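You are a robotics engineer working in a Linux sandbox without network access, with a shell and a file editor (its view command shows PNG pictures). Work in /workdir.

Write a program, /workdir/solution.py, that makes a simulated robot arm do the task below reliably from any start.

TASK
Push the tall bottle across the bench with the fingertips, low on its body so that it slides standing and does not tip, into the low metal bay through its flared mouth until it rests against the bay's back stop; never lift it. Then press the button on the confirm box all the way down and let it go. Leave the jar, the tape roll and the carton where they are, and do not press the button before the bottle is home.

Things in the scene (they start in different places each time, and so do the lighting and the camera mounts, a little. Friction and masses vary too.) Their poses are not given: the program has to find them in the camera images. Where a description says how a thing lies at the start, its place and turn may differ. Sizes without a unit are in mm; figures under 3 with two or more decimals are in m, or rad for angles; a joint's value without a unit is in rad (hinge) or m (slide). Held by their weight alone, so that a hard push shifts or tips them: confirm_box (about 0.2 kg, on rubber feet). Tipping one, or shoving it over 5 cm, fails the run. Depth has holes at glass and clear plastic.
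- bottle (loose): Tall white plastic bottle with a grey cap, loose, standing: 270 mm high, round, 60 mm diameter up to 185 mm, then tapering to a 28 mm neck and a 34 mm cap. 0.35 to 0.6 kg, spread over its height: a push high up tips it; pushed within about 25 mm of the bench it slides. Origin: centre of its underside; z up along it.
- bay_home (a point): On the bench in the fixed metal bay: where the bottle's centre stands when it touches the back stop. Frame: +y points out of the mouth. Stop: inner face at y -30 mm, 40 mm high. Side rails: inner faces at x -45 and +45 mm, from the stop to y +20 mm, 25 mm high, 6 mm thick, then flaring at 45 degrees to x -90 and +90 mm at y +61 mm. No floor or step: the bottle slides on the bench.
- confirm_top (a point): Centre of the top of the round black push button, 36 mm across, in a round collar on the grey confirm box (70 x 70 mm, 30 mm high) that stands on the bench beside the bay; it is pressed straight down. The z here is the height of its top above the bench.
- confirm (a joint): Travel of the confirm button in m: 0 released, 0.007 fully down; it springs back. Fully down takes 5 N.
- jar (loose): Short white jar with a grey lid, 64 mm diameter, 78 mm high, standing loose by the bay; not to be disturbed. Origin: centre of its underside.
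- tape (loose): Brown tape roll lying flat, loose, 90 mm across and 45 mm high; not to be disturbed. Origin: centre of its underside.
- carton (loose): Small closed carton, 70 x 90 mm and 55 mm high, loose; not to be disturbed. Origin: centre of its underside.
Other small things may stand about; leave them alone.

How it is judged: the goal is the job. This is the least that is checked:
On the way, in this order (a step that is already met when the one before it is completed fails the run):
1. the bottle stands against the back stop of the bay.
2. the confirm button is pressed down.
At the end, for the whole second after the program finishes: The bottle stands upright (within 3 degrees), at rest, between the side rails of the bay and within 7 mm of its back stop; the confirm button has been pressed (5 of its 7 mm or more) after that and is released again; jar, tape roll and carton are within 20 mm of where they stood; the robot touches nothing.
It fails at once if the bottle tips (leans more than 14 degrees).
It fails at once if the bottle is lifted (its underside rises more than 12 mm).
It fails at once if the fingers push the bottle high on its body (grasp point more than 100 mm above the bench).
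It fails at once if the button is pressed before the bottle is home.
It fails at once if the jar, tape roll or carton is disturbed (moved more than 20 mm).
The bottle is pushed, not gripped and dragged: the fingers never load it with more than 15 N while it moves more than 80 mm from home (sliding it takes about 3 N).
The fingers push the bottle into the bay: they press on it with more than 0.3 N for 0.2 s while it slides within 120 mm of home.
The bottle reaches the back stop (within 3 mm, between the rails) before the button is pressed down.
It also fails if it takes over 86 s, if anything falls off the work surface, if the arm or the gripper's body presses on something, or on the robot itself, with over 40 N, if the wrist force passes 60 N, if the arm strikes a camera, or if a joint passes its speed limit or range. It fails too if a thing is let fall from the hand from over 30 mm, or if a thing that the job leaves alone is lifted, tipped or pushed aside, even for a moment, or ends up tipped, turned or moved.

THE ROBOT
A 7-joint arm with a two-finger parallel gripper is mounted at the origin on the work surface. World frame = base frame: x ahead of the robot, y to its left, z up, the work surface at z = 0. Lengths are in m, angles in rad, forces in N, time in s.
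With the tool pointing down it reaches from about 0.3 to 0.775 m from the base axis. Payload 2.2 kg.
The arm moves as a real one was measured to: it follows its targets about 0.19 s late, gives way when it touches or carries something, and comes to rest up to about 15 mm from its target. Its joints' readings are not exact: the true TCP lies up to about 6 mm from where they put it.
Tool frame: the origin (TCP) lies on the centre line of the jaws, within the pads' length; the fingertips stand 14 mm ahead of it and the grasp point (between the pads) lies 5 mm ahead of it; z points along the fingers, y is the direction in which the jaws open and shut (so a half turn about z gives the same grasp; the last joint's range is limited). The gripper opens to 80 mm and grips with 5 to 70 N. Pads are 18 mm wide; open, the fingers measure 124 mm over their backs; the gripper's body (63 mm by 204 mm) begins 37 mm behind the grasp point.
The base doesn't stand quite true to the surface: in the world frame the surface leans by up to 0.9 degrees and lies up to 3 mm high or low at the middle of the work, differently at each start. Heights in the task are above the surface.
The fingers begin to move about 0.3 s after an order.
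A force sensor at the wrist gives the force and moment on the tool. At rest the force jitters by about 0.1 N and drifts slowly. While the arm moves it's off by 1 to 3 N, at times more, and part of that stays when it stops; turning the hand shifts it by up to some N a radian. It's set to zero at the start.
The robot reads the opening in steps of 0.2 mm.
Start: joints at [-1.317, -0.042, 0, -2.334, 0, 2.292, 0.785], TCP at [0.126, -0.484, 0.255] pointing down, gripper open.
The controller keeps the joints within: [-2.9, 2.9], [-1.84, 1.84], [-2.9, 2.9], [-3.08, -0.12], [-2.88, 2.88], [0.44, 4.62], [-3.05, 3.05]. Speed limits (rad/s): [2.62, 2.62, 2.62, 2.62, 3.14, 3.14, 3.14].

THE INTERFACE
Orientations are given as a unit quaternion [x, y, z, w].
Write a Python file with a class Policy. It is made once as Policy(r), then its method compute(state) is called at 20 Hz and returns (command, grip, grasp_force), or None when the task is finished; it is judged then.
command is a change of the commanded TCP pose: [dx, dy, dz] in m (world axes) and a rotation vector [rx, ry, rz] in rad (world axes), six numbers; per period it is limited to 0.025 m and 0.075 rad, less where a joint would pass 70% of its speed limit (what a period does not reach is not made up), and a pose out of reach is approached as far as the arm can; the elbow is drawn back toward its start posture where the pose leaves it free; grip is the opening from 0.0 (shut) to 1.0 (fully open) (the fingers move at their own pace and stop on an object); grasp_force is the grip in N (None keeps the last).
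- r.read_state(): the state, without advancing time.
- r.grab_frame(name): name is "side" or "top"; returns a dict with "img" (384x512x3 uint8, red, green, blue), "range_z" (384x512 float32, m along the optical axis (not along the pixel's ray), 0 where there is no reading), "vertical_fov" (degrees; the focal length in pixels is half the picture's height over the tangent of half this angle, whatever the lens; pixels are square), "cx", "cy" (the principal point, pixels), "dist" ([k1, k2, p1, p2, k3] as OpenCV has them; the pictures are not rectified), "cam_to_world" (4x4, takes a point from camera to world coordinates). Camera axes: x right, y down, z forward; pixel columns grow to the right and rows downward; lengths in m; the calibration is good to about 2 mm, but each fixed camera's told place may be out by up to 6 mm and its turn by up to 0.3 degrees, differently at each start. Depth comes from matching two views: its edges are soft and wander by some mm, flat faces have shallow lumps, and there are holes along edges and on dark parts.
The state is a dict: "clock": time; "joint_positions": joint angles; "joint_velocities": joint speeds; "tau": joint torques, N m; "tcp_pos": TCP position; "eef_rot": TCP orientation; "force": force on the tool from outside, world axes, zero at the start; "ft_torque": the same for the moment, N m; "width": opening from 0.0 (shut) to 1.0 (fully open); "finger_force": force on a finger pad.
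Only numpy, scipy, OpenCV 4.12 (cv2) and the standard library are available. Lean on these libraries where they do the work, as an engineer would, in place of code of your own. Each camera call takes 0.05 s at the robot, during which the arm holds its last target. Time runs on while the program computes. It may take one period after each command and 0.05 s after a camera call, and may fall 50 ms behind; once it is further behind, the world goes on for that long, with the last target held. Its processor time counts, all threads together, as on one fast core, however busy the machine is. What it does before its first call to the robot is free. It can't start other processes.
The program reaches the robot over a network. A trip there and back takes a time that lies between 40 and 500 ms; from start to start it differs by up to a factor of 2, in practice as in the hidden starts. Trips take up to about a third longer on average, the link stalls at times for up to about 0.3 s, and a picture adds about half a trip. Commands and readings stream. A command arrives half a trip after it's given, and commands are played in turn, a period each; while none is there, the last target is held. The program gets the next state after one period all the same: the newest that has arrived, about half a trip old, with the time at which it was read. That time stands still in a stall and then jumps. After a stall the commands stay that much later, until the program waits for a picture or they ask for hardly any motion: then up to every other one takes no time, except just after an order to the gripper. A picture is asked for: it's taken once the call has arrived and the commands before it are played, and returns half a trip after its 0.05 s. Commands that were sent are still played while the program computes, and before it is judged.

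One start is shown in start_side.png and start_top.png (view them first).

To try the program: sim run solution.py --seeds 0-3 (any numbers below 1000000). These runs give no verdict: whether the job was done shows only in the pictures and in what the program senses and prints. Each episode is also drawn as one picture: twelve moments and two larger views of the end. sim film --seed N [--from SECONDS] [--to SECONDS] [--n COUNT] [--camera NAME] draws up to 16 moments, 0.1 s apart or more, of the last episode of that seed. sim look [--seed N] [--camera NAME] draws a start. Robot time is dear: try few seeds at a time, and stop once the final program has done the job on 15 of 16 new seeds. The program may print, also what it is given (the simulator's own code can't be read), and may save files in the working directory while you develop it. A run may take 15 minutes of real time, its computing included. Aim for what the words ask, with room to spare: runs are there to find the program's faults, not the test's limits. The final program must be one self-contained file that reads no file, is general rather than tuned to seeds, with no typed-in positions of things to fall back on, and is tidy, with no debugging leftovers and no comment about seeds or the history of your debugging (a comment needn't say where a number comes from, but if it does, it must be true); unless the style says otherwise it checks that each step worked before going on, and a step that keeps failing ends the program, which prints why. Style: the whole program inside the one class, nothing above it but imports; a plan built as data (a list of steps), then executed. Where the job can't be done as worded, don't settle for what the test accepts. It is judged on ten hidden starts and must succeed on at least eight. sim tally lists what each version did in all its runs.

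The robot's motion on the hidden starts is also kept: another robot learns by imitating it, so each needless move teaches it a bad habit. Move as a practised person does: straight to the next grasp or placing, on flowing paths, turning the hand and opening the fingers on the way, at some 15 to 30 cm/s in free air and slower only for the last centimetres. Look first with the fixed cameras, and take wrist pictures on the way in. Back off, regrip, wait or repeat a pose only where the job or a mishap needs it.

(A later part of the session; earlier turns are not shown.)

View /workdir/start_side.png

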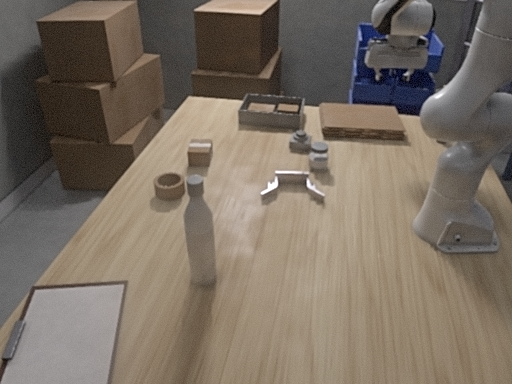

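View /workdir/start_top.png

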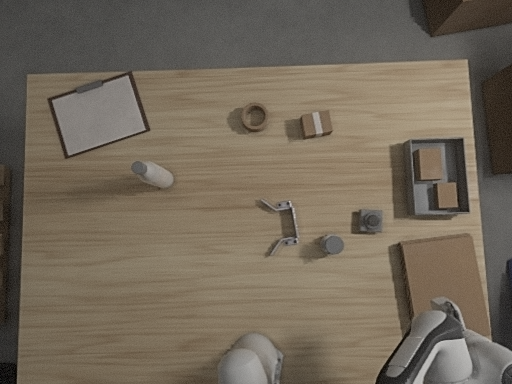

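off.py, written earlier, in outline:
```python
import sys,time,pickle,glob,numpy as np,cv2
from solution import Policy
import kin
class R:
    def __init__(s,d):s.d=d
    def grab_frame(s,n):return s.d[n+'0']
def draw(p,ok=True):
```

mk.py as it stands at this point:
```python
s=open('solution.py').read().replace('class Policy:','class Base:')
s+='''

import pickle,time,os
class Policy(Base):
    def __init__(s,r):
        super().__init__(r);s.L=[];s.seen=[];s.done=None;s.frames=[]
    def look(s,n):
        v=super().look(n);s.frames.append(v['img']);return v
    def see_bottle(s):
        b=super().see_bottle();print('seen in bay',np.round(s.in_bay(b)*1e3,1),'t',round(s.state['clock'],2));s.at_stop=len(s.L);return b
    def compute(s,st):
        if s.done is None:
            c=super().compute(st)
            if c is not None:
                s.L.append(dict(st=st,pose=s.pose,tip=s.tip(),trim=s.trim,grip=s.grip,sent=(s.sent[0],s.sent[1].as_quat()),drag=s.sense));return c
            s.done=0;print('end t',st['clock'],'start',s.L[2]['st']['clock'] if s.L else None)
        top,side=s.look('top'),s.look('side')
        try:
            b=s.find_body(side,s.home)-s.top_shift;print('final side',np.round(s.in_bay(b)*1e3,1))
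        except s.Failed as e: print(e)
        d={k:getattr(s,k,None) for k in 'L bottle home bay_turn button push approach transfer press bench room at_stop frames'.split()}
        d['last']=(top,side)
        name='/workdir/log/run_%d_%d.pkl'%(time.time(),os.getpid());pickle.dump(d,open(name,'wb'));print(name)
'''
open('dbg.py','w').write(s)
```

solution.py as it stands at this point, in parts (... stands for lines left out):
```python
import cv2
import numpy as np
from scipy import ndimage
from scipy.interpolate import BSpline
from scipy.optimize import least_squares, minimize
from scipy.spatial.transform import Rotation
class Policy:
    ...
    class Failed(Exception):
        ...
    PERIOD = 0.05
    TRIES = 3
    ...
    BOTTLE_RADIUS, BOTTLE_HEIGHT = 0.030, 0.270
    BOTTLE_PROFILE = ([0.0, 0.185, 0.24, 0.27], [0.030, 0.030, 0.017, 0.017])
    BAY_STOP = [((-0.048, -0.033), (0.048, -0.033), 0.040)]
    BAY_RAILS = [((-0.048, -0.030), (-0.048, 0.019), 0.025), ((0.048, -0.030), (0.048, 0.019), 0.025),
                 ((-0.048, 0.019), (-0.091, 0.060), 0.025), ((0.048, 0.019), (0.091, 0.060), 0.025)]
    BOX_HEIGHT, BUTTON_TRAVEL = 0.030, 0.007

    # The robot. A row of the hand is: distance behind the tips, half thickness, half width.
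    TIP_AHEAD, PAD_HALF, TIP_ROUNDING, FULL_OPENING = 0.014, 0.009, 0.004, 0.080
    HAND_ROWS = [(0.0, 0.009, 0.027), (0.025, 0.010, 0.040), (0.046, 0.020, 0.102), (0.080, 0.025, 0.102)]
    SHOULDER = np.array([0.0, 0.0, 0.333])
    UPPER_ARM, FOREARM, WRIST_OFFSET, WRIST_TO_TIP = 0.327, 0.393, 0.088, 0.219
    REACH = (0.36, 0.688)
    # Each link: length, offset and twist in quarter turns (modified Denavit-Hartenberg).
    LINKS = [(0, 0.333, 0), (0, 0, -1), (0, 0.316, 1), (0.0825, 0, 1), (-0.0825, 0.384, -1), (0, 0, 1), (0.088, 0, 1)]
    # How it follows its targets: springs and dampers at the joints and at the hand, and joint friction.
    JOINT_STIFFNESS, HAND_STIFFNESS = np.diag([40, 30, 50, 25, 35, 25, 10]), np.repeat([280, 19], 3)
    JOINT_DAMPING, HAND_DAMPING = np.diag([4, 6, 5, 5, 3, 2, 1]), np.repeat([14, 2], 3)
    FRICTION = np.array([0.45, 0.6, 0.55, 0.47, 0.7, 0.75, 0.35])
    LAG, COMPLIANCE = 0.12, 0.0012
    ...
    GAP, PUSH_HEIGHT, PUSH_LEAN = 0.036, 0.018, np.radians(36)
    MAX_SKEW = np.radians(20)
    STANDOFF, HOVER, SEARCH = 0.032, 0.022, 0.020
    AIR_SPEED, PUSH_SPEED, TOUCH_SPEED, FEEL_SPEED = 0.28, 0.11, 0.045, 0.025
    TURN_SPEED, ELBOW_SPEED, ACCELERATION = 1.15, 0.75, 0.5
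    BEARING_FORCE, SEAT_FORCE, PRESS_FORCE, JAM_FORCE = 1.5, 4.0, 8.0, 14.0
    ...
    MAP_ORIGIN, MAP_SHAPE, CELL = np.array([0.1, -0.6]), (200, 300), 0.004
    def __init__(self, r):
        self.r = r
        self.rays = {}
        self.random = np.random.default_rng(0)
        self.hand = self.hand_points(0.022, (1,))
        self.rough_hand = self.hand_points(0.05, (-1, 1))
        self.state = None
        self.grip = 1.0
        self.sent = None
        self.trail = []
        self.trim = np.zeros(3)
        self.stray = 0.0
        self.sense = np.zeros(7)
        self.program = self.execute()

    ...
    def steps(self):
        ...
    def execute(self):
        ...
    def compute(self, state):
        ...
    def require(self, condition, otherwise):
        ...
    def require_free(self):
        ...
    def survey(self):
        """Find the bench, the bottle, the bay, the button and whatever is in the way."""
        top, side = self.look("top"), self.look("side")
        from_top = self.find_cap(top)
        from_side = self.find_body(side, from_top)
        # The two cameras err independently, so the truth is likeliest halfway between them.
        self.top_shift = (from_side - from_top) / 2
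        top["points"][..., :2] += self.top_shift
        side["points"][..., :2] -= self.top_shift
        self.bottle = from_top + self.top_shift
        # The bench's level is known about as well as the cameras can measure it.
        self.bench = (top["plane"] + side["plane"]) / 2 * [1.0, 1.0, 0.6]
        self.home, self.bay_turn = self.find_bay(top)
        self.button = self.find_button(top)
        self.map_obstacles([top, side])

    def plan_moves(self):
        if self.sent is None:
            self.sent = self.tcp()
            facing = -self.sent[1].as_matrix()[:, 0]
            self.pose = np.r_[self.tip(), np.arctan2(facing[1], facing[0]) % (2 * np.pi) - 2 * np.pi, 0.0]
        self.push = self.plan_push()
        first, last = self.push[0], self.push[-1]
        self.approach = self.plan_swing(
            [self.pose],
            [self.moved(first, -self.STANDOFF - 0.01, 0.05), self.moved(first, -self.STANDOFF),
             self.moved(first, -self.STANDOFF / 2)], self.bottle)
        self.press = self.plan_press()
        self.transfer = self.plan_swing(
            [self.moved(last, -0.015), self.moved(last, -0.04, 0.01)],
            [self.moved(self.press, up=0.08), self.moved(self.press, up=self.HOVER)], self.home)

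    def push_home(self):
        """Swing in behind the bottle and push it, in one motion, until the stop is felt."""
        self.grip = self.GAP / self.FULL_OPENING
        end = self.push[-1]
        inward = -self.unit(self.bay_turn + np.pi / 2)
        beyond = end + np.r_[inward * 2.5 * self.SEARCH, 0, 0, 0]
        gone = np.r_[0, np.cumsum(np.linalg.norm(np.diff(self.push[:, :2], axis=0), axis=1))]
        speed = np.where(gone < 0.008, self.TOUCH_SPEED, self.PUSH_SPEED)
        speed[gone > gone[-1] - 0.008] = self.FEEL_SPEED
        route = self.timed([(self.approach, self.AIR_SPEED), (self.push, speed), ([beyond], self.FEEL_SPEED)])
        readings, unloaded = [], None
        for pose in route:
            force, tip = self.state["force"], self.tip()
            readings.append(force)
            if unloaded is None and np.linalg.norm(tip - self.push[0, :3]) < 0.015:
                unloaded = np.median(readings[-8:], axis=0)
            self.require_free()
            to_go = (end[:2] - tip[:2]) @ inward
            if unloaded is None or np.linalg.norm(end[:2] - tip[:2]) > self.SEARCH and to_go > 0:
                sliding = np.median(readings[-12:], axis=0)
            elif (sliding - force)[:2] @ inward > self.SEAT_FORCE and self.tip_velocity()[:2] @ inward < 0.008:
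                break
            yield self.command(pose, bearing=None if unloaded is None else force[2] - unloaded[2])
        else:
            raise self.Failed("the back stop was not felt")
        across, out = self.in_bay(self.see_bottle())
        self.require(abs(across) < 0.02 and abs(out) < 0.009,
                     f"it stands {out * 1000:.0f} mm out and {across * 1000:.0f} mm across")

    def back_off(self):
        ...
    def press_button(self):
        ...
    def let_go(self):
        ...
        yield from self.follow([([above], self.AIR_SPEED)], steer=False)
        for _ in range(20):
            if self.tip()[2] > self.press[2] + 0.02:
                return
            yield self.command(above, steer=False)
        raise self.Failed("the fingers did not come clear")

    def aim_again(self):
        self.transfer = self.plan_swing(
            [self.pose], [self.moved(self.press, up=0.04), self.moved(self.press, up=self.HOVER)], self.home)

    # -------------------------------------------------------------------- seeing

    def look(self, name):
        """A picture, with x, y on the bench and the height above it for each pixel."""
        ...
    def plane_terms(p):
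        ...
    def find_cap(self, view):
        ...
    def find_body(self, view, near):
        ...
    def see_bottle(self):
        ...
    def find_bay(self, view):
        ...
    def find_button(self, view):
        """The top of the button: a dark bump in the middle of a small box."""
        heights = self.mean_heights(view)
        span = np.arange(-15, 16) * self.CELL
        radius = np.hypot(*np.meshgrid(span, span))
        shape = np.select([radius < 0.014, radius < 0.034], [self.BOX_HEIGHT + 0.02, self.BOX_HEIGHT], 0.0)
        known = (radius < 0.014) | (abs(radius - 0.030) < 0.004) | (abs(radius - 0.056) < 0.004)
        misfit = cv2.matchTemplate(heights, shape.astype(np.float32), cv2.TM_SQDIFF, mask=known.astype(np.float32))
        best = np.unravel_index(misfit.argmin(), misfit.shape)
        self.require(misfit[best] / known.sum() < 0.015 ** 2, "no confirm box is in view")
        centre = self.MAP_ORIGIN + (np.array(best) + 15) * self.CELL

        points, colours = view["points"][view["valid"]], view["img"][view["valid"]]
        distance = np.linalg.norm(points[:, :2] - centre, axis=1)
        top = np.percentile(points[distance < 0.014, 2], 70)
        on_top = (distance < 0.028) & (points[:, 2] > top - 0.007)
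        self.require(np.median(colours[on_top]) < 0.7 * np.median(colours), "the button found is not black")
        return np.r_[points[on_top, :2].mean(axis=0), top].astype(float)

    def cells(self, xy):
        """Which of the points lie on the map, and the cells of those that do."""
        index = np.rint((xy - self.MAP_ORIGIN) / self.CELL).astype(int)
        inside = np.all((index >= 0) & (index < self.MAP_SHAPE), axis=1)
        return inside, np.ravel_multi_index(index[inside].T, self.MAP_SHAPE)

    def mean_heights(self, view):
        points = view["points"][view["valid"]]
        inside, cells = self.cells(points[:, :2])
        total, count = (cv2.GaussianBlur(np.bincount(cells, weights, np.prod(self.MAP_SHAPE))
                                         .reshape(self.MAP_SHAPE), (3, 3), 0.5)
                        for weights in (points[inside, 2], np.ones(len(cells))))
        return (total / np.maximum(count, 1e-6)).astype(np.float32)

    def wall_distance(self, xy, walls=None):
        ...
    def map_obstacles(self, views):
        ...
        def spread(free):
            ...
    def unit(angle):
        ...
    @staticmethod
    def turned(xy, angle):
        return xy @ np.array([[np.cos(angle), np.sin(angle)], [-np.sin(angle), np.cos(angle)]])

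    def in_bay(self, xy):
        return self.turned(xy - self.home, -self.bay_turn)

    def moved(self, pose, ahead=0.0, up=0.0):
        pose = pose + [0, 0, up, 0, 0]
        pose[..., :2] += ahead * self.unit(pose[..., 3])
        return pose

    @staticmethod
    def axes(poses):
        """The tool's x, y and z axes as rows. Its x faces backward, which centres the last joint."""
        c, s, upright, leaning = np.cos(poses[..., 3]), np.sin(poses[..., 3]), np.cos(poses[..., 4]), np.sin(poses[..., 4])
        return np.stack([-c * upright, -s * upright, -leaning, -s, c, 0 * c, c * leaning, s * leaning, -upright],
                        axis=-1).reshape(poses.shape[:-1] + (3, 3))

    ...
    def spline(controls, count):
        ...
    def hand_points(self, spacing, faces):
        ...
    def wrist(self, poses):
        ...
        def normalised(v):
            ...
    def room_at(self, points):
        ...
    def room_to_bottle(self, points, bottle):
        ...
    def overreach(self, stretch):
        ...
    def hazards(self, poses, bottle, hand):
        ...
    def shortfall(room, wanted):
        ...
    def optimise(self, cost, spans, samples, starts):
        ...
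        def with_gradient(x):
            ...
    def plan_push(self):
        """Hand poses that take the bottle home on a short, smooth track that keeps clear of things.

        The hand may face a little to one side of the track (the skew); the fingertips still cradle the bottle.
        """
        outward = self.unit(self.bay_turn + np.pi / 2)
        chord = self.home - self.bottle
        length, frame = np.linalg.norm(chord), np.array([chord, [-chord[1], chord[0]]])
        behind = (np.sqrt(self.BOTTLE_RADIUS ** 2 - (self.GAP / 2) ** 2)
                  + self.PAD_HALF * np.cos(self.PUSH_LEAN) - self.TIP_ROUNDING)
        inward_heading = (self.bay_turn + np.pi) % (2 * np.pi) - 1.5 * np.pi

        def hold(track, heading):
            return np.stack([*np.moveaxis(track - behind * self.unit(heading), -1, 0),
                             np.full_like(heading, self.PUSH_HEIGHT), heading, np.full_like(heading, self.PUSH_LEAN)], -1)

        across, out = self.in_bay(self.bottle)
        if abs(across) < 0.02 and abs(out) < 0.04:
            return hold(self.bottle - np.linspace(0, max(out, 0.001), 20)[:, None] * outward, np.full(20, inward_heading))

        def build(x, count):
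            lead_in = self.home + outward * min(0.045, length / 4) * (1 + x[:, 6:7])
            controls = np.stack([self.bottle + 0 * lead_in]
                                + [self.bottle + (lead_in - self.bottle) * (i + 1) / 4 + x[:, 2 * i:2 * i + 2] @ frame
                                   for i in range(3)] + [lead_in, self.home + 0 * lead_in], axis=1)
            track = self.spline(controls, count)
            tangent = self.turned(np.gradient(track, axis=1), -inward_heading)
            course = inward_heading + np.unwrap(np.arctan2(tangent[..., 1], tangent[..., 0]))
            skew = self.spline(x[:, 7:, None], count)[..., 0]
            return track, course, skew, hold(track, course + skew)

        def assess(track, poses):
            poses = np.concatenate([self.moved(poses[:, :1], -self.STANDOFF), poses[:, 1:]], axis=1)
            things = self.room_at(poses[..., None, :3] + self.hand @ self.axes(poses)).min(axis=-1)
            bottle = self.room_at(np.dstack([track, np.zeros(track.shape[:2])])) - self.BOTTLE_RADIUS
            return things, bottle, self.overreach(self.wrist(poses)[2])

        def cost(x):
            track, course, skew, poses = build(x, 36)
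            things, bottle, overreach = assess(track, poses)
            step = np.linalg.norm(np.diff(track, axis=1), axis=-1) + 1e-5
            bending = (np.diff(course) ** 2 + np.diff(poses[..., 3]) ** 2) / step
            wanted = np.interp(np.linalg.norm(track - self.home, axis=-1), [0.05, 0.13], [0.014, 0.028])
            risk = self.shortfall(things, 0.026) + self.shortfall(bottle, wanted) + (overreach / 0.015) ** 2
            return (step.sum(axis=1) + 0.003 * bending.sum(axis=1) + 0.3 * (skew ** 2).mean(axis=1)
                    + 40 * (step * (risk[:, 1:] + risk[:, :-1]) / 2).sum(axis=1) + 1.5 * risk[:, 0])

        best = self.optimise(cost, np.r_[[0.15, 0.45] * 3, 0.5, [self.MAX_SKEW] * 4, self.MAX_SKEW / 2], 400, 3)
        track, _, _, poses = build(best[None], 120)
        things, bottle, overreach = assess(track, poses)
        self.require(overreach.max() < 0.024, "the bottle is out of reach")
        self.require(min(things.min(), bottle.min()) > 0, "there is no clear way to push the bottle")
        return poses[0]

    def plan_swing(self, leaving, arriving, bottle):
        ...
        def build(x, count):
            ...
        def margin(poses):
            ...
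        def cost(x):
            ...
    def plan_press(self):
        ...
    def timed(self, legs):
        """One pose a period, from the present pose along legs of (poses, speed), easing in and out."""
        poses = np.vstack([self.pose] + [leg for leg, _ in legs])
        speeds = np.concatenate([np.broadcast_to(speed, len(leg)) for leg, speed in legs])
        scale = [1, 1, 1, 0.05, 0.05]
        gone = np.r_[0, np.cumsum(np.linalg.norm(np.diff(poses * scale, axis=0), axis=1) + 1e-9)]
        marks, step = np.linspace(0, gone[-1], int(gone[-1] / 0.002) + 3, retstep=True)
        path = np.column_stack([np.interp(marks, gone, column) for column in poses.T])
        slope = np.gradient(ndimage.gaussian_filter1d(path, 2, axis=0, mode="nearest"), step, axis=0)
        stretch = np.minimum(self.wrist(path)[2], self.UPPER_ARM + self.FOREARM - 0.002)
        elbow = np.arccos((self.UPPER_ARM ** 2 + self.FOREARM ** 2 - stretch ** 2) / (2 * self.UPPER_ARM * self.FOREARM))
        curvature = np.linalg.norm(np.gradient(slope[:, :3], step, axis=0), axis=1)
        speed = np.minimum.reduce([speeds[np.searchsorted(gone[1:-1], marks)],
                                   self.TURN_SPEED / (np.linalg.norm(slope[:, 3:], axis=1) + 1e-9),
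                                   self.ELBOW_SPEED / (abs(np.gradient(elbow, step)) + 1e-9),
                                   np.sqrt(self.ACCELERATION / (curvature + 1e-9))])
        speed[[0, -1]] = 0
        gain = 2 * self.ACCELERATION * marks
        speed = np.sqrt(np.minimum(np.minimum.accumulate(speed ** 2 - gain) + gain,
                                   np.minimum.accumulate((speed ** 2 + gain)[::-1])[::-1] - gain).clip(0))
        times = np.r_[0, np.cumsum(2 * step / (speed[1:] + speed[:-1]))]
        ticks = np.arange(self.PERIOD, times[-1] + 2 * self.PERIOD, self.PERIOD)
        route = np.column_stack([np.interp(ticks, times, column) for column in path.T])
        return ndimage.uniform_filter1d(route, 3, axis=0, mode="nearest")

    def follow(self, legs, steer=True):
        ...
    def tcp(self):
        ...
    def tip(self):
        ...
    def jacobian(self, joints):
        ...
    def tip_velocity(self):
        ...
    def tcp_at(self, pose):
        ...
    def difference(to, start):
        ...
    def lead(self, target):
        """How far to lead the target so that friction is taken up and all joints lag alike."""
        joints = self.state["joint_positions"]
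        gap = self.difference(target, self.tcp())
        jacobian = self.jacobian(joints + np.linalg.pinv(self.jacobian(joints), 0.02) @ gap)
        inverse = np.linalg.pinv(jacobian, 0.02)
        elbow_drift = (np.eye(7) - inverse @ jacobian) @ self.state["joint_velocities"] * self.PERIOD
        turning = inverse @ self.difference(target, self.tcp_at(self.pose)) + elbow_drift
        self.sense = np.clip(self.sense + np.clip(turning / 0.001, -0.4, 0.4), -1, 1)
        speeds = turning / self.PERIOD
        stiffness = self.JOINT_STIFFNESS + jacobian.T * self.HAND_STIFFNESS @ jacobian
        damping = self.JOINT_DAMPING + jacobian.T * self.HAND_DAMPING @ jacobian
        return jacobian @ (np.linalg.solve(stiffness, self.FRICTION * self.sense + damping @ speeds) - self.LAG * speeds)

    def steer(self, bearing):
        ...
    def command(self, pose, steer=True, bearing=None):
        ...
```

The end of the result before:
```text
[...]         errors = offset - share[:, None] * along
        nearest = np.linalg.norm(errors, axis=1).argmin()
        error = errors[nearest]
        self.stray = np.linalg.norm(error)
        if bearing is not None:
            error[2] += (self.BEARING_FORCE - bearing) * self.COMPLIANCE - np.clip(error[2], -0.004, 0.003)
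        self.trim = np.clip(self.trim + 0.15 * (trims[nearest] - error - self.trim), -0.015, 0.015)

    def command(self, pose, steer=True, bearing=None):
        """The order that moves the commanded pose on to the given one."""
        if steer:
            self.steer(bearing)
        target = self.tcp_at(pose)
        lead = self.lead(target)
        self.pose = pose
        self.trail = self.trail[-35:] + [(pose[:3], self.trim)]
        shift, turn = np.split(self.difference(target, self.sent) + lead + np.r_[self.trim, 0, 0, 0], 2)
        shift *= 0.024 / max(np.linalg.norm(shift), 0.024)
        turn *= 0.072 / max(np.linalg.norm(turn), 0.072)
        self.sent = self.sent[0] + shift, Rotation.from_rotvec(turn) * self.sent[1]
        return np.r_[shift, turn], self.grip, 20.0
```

```bash
cd /workdir; cat > t3.py <<'E'
from off import *
for i,d in enumerate(D):
    p=Policy(R(d));p.survey();v=p.look('top');v['points'][...,:2]+=p.top_shift;H=p.mean_heights(v)
    span=np.arange(-15,16)*p.CELL;radius=np.hypot(*np.meshgrid(span,span))
    shape=np.select([radius<.014,radius<.034],[.05,.03],0.);known=(radius<.014)|(abs(radius-.03)<.004)|(abs(radius-.056)<.004)
    m=np.sqrt(cv2.matchTemplate(H,shape.astype('f4'),cv2.TM_SQDIFF,mask=known.astype('f4')).clip(0)/known.sum());b=np.unravel_index(m.argmin(),m.shape);m0=m[b];m[max(b[0]-12,0):b[0]+12,max(b[1]-12,0):b[1]+12]=1
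    P=v['points'][v['valid']];C=v['img'][v['valid']];dd=np.linalg.norm(P[:,:2]-p.button[:2],axis=1)
    box=P[(dd<.055)&(P[:,2]>.018)];Q=P[(P[:,2]>.008)&(P[:,2]<.045)];loc=p.in_bay(Q[:,:2])
    print(i,'misfit %.1f next %.1f'%(m0*1e3,m.min()*1e3),'n',(dd<.014).sum(),'dark %.2f'%(np.median(C[dd<.014])/np.median(C)),'box-btn',(box[:,:2].mean(0)-p.button[:2])*1e3,[int((p.wall_distance(loc,[w])<.005).sum()) for w in p.BAY_STOP+p.BAY_RAILS])
E
python3 t3.py
```

```text
0 misfit 3.4 next 14.7 n 63 dark 0.51 box-btn [-1.5  2.5] [85, 48, 42, 42, 47]
1 misfit 3.7 next 14.3 n 62 dark 0.38 box-btn [-0.2  4.7] [101, 50, 52, 53, 55]
2 misfit 3.2 next 14.2 n 60 dark 0.49 box-btn [-4.1  2.2] [98, 50, 52, 48, 57]
3 misfit 3.4 next 14.1 n 62 dark 0.39 box-btn [-5.5  2.6] [95, 48, 56, 59, 58]
4 misfit 3.2 next 14.0 n 57 dark 0.53 box-btn [-0.7  0.4] [93, 37, 43, 47, 37]
5 misfit 3.2 next 14.6 n 58 dark 0.46 box-btn [-2.1  0.4] [88, 46, 51, 56, 50]
6 misfit 3.2 next 14.1 n 61 dark 0.45 box-btn [1.6 1.1] [96, 42, 45, 47, 45]
7 misfit 3.6 next 14.1 n 65 dark 0.59 box-btn [-0.6  2.2] [100, 47, 49, 50, 54]
8 misfit 3.4 next 14.2 n 61 dark 0.62 box-btn [-3.   2.1] [112, 42, 49, 51, 55]
9 misfit 2.9 next 13.9 n 62 dark 0.48 box-btn [-2.   3.6] [83, 50, 48, 50, 45]
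10 misfit 3.3 next 16.2 n 64 dark 0.49 box-btn [-1.2 -0.2] [104, 49, 43, 57, 46]
11 misfit 2.9 next 13.7 n 63 dark 0.52 box-btn [-2.8  1.9] [96, 42, 42, 49, 49]
12 misfit 3.3 next 13.6 n 66 dark 0.44 box-btn [-0.7  1.9] [92, 48, 50, 56, 51]
13 misfit 3.7 next 13.9 n 58 dark 0.69 box-btn [-2.2  2. ] [91, 37, 44, 46, 48]
14 misfit 3.0 next 13.9 n 59 dark 0.63 box-btn [-0.6  1.8] [97, 48, 46, 48, 50]
15 misfit 3.4 next 13.8 n 59 dark 0.51 box-btn [-1.5  0.9] [85, 50, 48, 47, 60]
16 misfit 3.5 next 14.4 n 60 dark 0.55 box-btn [-0.  -2.1] [86, 46, 46, 52, 53]
17 misfit 2.8 next 13.8 n 62 dark 0.52 box-btn [-2.9  1.1] [80, 51, 40, 52, 53]
18 misfit 3.2 next 14.3 n 60 dark 0.45 box-btn [0.1 2.6] [88, 45, 41, 50, 36]
19 misfit 2.9 next 13.4 n 61 dark 0.43 box-btn [-1.5  3. ] [85, 43, 48, 49, 46]
20 misfit 3.1 next 14.0 n 59 dark 0.63 box-btn [-2.6  1.1] [84, 41, 44, 44, 50]
21 misfit 2.9 next 14.8 n 58 dark 0.54 box-btn [-1.5  2.8] [91, 47, 49, 47, 48]
22 misfit 2.9 next 14.3 n 61 dark 0.47 box-btn [-1.3  3.4] [100, 54, 51, 54, 57]
23 misfit 2.9 next 14.3 n 63 dark 0.43 box-btn [-0.1  1.2] [84, 49, 49, 53, 51]
```

```bash
cd /workdir; python3 - <<'E'
s=open('solution.py').read()
def rep(a,b):
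    global s
    assert s.count(a)==1,a
    s=s.replace(a,b)
rep("known.sum() < 0.015 ** 2","known.sum() < 0.009 ** 2")
rep('< 0.7 * np.median(colours), "the button found is not black")','< 0.95 * np.median(colours), "the button found is not dark")')
rep('''        top = np.percentile(''','''        self.require(np.count_nonzero(distance < 0.014) > 10, "the button's top has no depth")
        top = np.percentile(''')
rep("# The bench's level is known about as well as the cameras can measure it.","# The bench lies near z = 0 and the cameras' heights are uncertain: believe only part of its offset.")
rep("    def aim_again(self):\n","    def aim_again(self):\n        self.trail, self.stray = [], 0.0\n")
rep('''        c, s, upright, leaning = np.cos(poses[..., 3]), np.sin(poses[..., 3]), np.cos(poses[..., 4]), np.sin(poses[..., 4])
''','''        c, s = np.cos(poses[..., 3]), np.sin(poses[..., 3])
        upright, leaning = np.cos(poses[..., 4]), np.sin(poses[..., 4])
''')
rep('''            return np.stack([*np.moveaxis(track - behind * self.unit(heading), -1, 0),
                             np.full_like(heading, self.PUSH_HEIGHT), heading, np.full_like(heading, self.PUSH_LEAN)], -1)
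''','''            x, y = np.moveaxis(track - behind * self.unit(heading), -1, 0)
            return np.stack(np.broadcast_arrays(x, y, self.PUSH_HEIGHT, heading, self.PUSH_LEAN), axis=-1)
''')
rep('''        if abs(across) < 0.02 and abs(out) < 0.04:
            return hold(self.bottle - np.linspace(0, max(out, 0.001), 20)[:, None] * outward, np.full(20, inward_heading))

        def build(x, count):
''','''        if abs(across) < 0.02 and abs(out) < 0.04:  # already between the rails: straight in
            return hold(self.bottle - np.linspace(0, max(out, 0.001), 20)[:, None] * outward, inward_heading)

        def build(x, count):
            """A row of x: three control points' offsets, the straight lead-in's length, then the skews."""
''')
rep('''        elbow = np.arccos((self.UPPER_ARM ** 2 + self.FOREARM ** 2 - stretch ** 2) / (2 * self.UPPER_ARM * self.FOREARM))
''','''        elbow = np.arccos((self.UPPER_ARM ** 2 + self.FOREARM ** 2 - stretch ** 2)
                          / (2 * self.UPPER_ARM * self.FOREARM))
''')
rep('''        return jacobian @ (np.linalg.solve(stiffness, self.FRICTION * self.sense + damping @ speeds) - self.LAG * speeds)''',
'''        trailing = np.linalg.solve(stiffness, self.FRICTION * self.sense + damping @ speeds)
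        return jacobian @ (trailing - self.LAG * speeds)''')
rep('''        self.sent = None
        self.trail = []
        self.trim = np.zeros(3)
        self.stray = 0.0
        self.sense = np.zeros(7)
''','''        self.sent = None            # the TCP pose that the orders so far add up to
        self.trail = []             # recent fingertip targets, each with the trim it was sent with
        self.trim = np.zeros(3)     # feedback added to the target
        self.stray = 0.0            # how far the fingertips are from the trail
        self.sense = np.zeros(7)    # which way each joint is turning, -1 to 1
''')
rep('''    def plan_moves(self):
''','''    def plan_moves(self):
        """Plan the push, the swing that leads into it, the press, and the swing from the bay to the button."""
''')
rep('''            to_go = (end[:2] - tip[:2]) @ inward
            if unloaded is None or np.linalg.norm(end[:2] - tip[:2]) > self.SEARCH and to_go > 0:
''','''            to_go = end[:2] - tip[:2]
            if unloaded is None or (np.linalg.norm(to_go) > self.SEARCH and to_go @ inward > 0):
''')
rep('''    REACH = (0.36, 0.688)
''','''    REACH = (0.36, 0.688)  # comfortable distances from shoulder to wrist
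''')
rep('''    def mean_heights(self, view):
''','''    def mean_heights(self, view):
        """The view as a height map."""
''')
rep('''    def moved(self, pose, ahead=0.0, up=0.0):
''','''    def moved(self, pose, ahead=0.0, up=0.0):
        """The pose shifted along its heading and upward."""
''')
open('solution.py','w').write(s)
s=open('mk.py').read()
rep("        d={k:","""        a,b=[cv2.GaussianBlur(s.mean_heights(v),(3,3),1) for v in (s.first,top)]
        d={k:""")
rep("v=super().look(n);","v=super().look(n);s.first=getattr(s,'first',None) or dict(v,points=v['points'].copy());")
rep("        d['last']=(top,side)","        d['last']=(top,side);d['maps']=(a,b)")
open('mk.py','w').write(s)
E
cat > end.py <<'E'
import pickle,glob,sys,numpy as np,cv2
o=[]
for f in sorted(glob.glob('log/run*'))[-int(sys.argv[1]):]:
    d=pickle.load(open(f,'rb'));F=d['frames'];r=[]
    for a,b,sl in((F[0],F[-2],np.s_[60:310,130:430]),(F[1],F[-1],np.s_[90:340,110:410])):
        r.append(np.dstack([cv2.cvtColor(x[sl],cv2.COLOR_RGB2GRAY) for x in(b,b,a)]))
    im=np.hstack(r);cv2.putText(im,f[-9:-4],(5,20),0,.6,(255,255,255));o.append(im)
cv2.imwrite('e.png',cv2.resize(np.vstack([np.hstack(o[i:i+2]) for i in range(0,len(o),2)]),None,fx=1.6,fy=1.6))
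E
awk 'length>120' solution.py; python3 mk.py; sim run dbg.py --seeds 100-107 | grep -v drawn; python3 plot.py 8; python3 end.py 8
```

View /workdir/e.png

```text
seed 100: ran (21.66 s, 1.03 s of it while the program computed)
  peaks (forces smoothed over 0.04 s; joint_speed as a share of its limit): {'wrist_N': 11.04, 'joint_speed': 0.56}
  printed:
    Could not push the bottle home: no upright bottle is in view
    seen in bay [-3.9 -1.1] t 11.28
    seen in bay [-2.5 -0.5] t 14.42
    The bottle is home and the button was pressed and released.
    end t 19.775 start 1.3083
    final side [-4.3 -5.1]
    /workdir/log/run_1799216669_16193.pkl
seed 101: ran (18.12 s, 0.63 s of it while the program computed)
  peaks (forces smoothed over 0.04 s; joint_speed as a share of its limit): {'wrist_N': 11.03, 'joint_speed': 0.5}
  printed:
    seen in bay [-5.1  2.7] t 10.18
    The bottle is home and the button was pressed and released.
    end t 16.3667 start 1.0833
    final side [-4.2 -1.5]
    /workdir/log/run_1799216662_16195.pkl
seed 102: ran (22.92 s, 1.42 s of it while the program computed)
  peaks (forces smoothed over 0.04 s; joint_speed as a share of its limit): {'wrist_N': 8.8, 'joint_speed': 0.29}
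  printed:
    Could not push the bottle home: no upright bottle is in view
    seen in bay [-1.7 -0. ] t 12.25
    Could not push the bottle home: no upright bottle is in view
    seen in bay [-0.4  1.7] t 17.51
    Could not push the bottle home: no upright bottle is in view
    Giving up after 3 tries to push the bottle home.
    end t 20.8917 start 1.35
    the side camera does not see the bottle
    /workdir/log/run_1799216671_16192.pkl
seed 103: ran (23.42 s, 1.38 s of it while the program computed)
  peaks (forces smoothed over 0.04 s; joint_speed as a share of its limit): {'wrist_N': 15.56, 'joint_speed': 0.35}
  printed:
    Could not push the bottle home: no upright bottle is in view
    seen in bay [2.2 1.2] t 12.63
    Could not push the bottle home: no upright bottle is in view
    seen in bay [3.  1.1] t 17.51
    Could not push the bottle home: no upright bottle is in view
    Giving up after 3 tries to push the bottle home.
    end t 21.2583 start 1.1333
    the side camera does not see the bottle
    /workdir/log/run_1799216671_16196.pkl
seed 104: ran (19.13 s, 0.88 s of it while the program computed)
  peaks (forces smoothed over 0.04 s; joint_speed as a share of its limit): {'wrist_N': 16.79, 'joint_speed': 0.34}
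  printed:
    seen in bay [-8.6 -0.2] t 11.38
    The bottle is home and the button was pressed and released.
    end t 17.3083 start 1.375
    final side [-16.   -4.6]
    /workdir/log/run_1799216692_17314.pkl
seed 105: ran (17.74 s, 0.58 s of it while the program computed)
  peaks (forces smoothed over 0.04 s; joint_speed as a share of its limit): {'wrist_N': 19.48, 'joint_speed': 0.38}
  printed:
    seen in bay [-2.3 -3.3] t 9.26
    The bottle is home and the button was pressed and released.
    end t 15.7917 start 1.0083
    final side [-2.9 -7.3]
    /workdir/log/run_1799216698_18030.pkl
seed 106: ran (18.74 s, 0.73 s of it while the program computed)
  peaks (forces smoothed over 0.04 s; joint_speed as a share of its limit): {'wrist_N': 14.82, 'joint_speed': 0.4}
  printed:
    seen in bay [-1.7 -1. ] t 10.4
    The bottle is home and the button was pressed and released.
    end t 16.8333 start 1.2417
    final side [-4.4 -6.3]
    /workdir/log/run_1799216701_18033.pkl
seed 107: ran (15.86 s, 0.78 s of it while the program computed)
  peaks (forces smoothed over 0.04 s; joint_speed as a share of its limit): {'wrist_N': 12.15, 'joint_speed': 0.3}
  printed:
    seen in bay [-3.9  1.4] t 7.96
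    The bottle is home and the button was pressed and released.
    end t 14.075 start 1.2583
    final side [-0.7 -1.4]
    /workdir/log/run_1799216697_18036.pkl
8 run
16195.pkl contact+-6 stop+1 z [17.1 16.9 17.6] rise 0.7 lat 4 ff 0.9 lean 35-36 roll 0.2 room 17 bottle app [54.6 67. ] tr [36.3 67. ] btn (array([ 0.2,  0.5, -5.3]), np.float64(7.6), np.float64(8.4)) q7 -1.5..0.8 q4 -1.65 q6 1.62
16193.pkl contact+-174 stop+-2 z [15.9 14.1 82.7] rise 68.2 lat 112 ff 3.7 lean 34-37 roll 0.7 room 16 bottle app [ 49.7 110. ] tr [40.2 66. ] btn (array([ 0.2,  4.4, -1. ]), np.float64(6.7), np.float64(10.1)) q7 -1.3..0.8 q4 -1.20 q6 1.18
16192.pkl contact+-203 stop+-28 z [17.1 13.4 87.6] rise 71.9 lat 143 ff 3.9 lean 34-37 roll 0.6 room 17 bottle app [ 53.9 140. ] tr [-12.6  27. ] btn (array([-64.2, 246.4, -39.3]), np.float64(0.1), np.float64(0.9)) q7 0.2..0.8 q4 -1.10 q6 1.44
16196.pkl contact+-333 stop+-24 z [17.5 16.1 70.8] rise 54.2 lat 83 ff 4.8 lean 35-36 roll 0.5 room 17 bottle app [152.4 203. ] tr [-17.4  19. ] btn (array([-67.9, 236.7, -33.5]), np.float64(0.2), np.float64(2.3)) q7 0.1..0.8 q4 -1.88 q6 1.52
17314.pkl contact+4 stop+6 z [16.1 14.3 17.2] rise 1.2 lat 4 ff 1.1 lean 35-36 roll 0.9 room 7 bottle app [56.5 75. ] tr [35.8 62. ] btn (array([-0. ,  2.5, -4.2]), np.float64(6.7), np.float64(15.7)) q7 -1.1..0.8 q4 -1.08 q6 1.59
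18036.pkl contact+-6 stop+-0 z [15.9 15.7 16.3] rise 0.6 lat 2 ff 1.0 lean 35-36 roll 0.3 room 18 bottle app [58.5 55. ] tr [40.6 68. ] btn (array([-1.3,  2.1, -3.5]), np.float64(6.6), np.float64(10.7)) q7 -1.4..0.8 q4 -1.23 q6 1.79
18030.pkl contact+0 stop+9 z [14.1 13.9 14.3] rise 0.2 lat 2 ff 0.9 lean 35-36 roll 0.3 room 18 bottle app [53.1 62. ] tr [35.2 74. ] btn (array([ 1.3,  3.4, -0.3]), np.float64(7.8), np.float64(17.8)) q7 -1.4..0.8 q4 -1.33 q6 1.74
18033.pkl contact+-5 stop+5 z [14.9 14.4 15.8] rise 0.9 lat 4 ff 0.8 lean 35-36 roll 0.4 room 18 bottle app [ 51.7 117. ] tr [32.4 72. ] btn (array([ 1.6,  2.9, -2.8]), np.float64(7.6), np.float64(14.4)) q7 -1.6..0.8 q4 -1.71 q6 1.63
```

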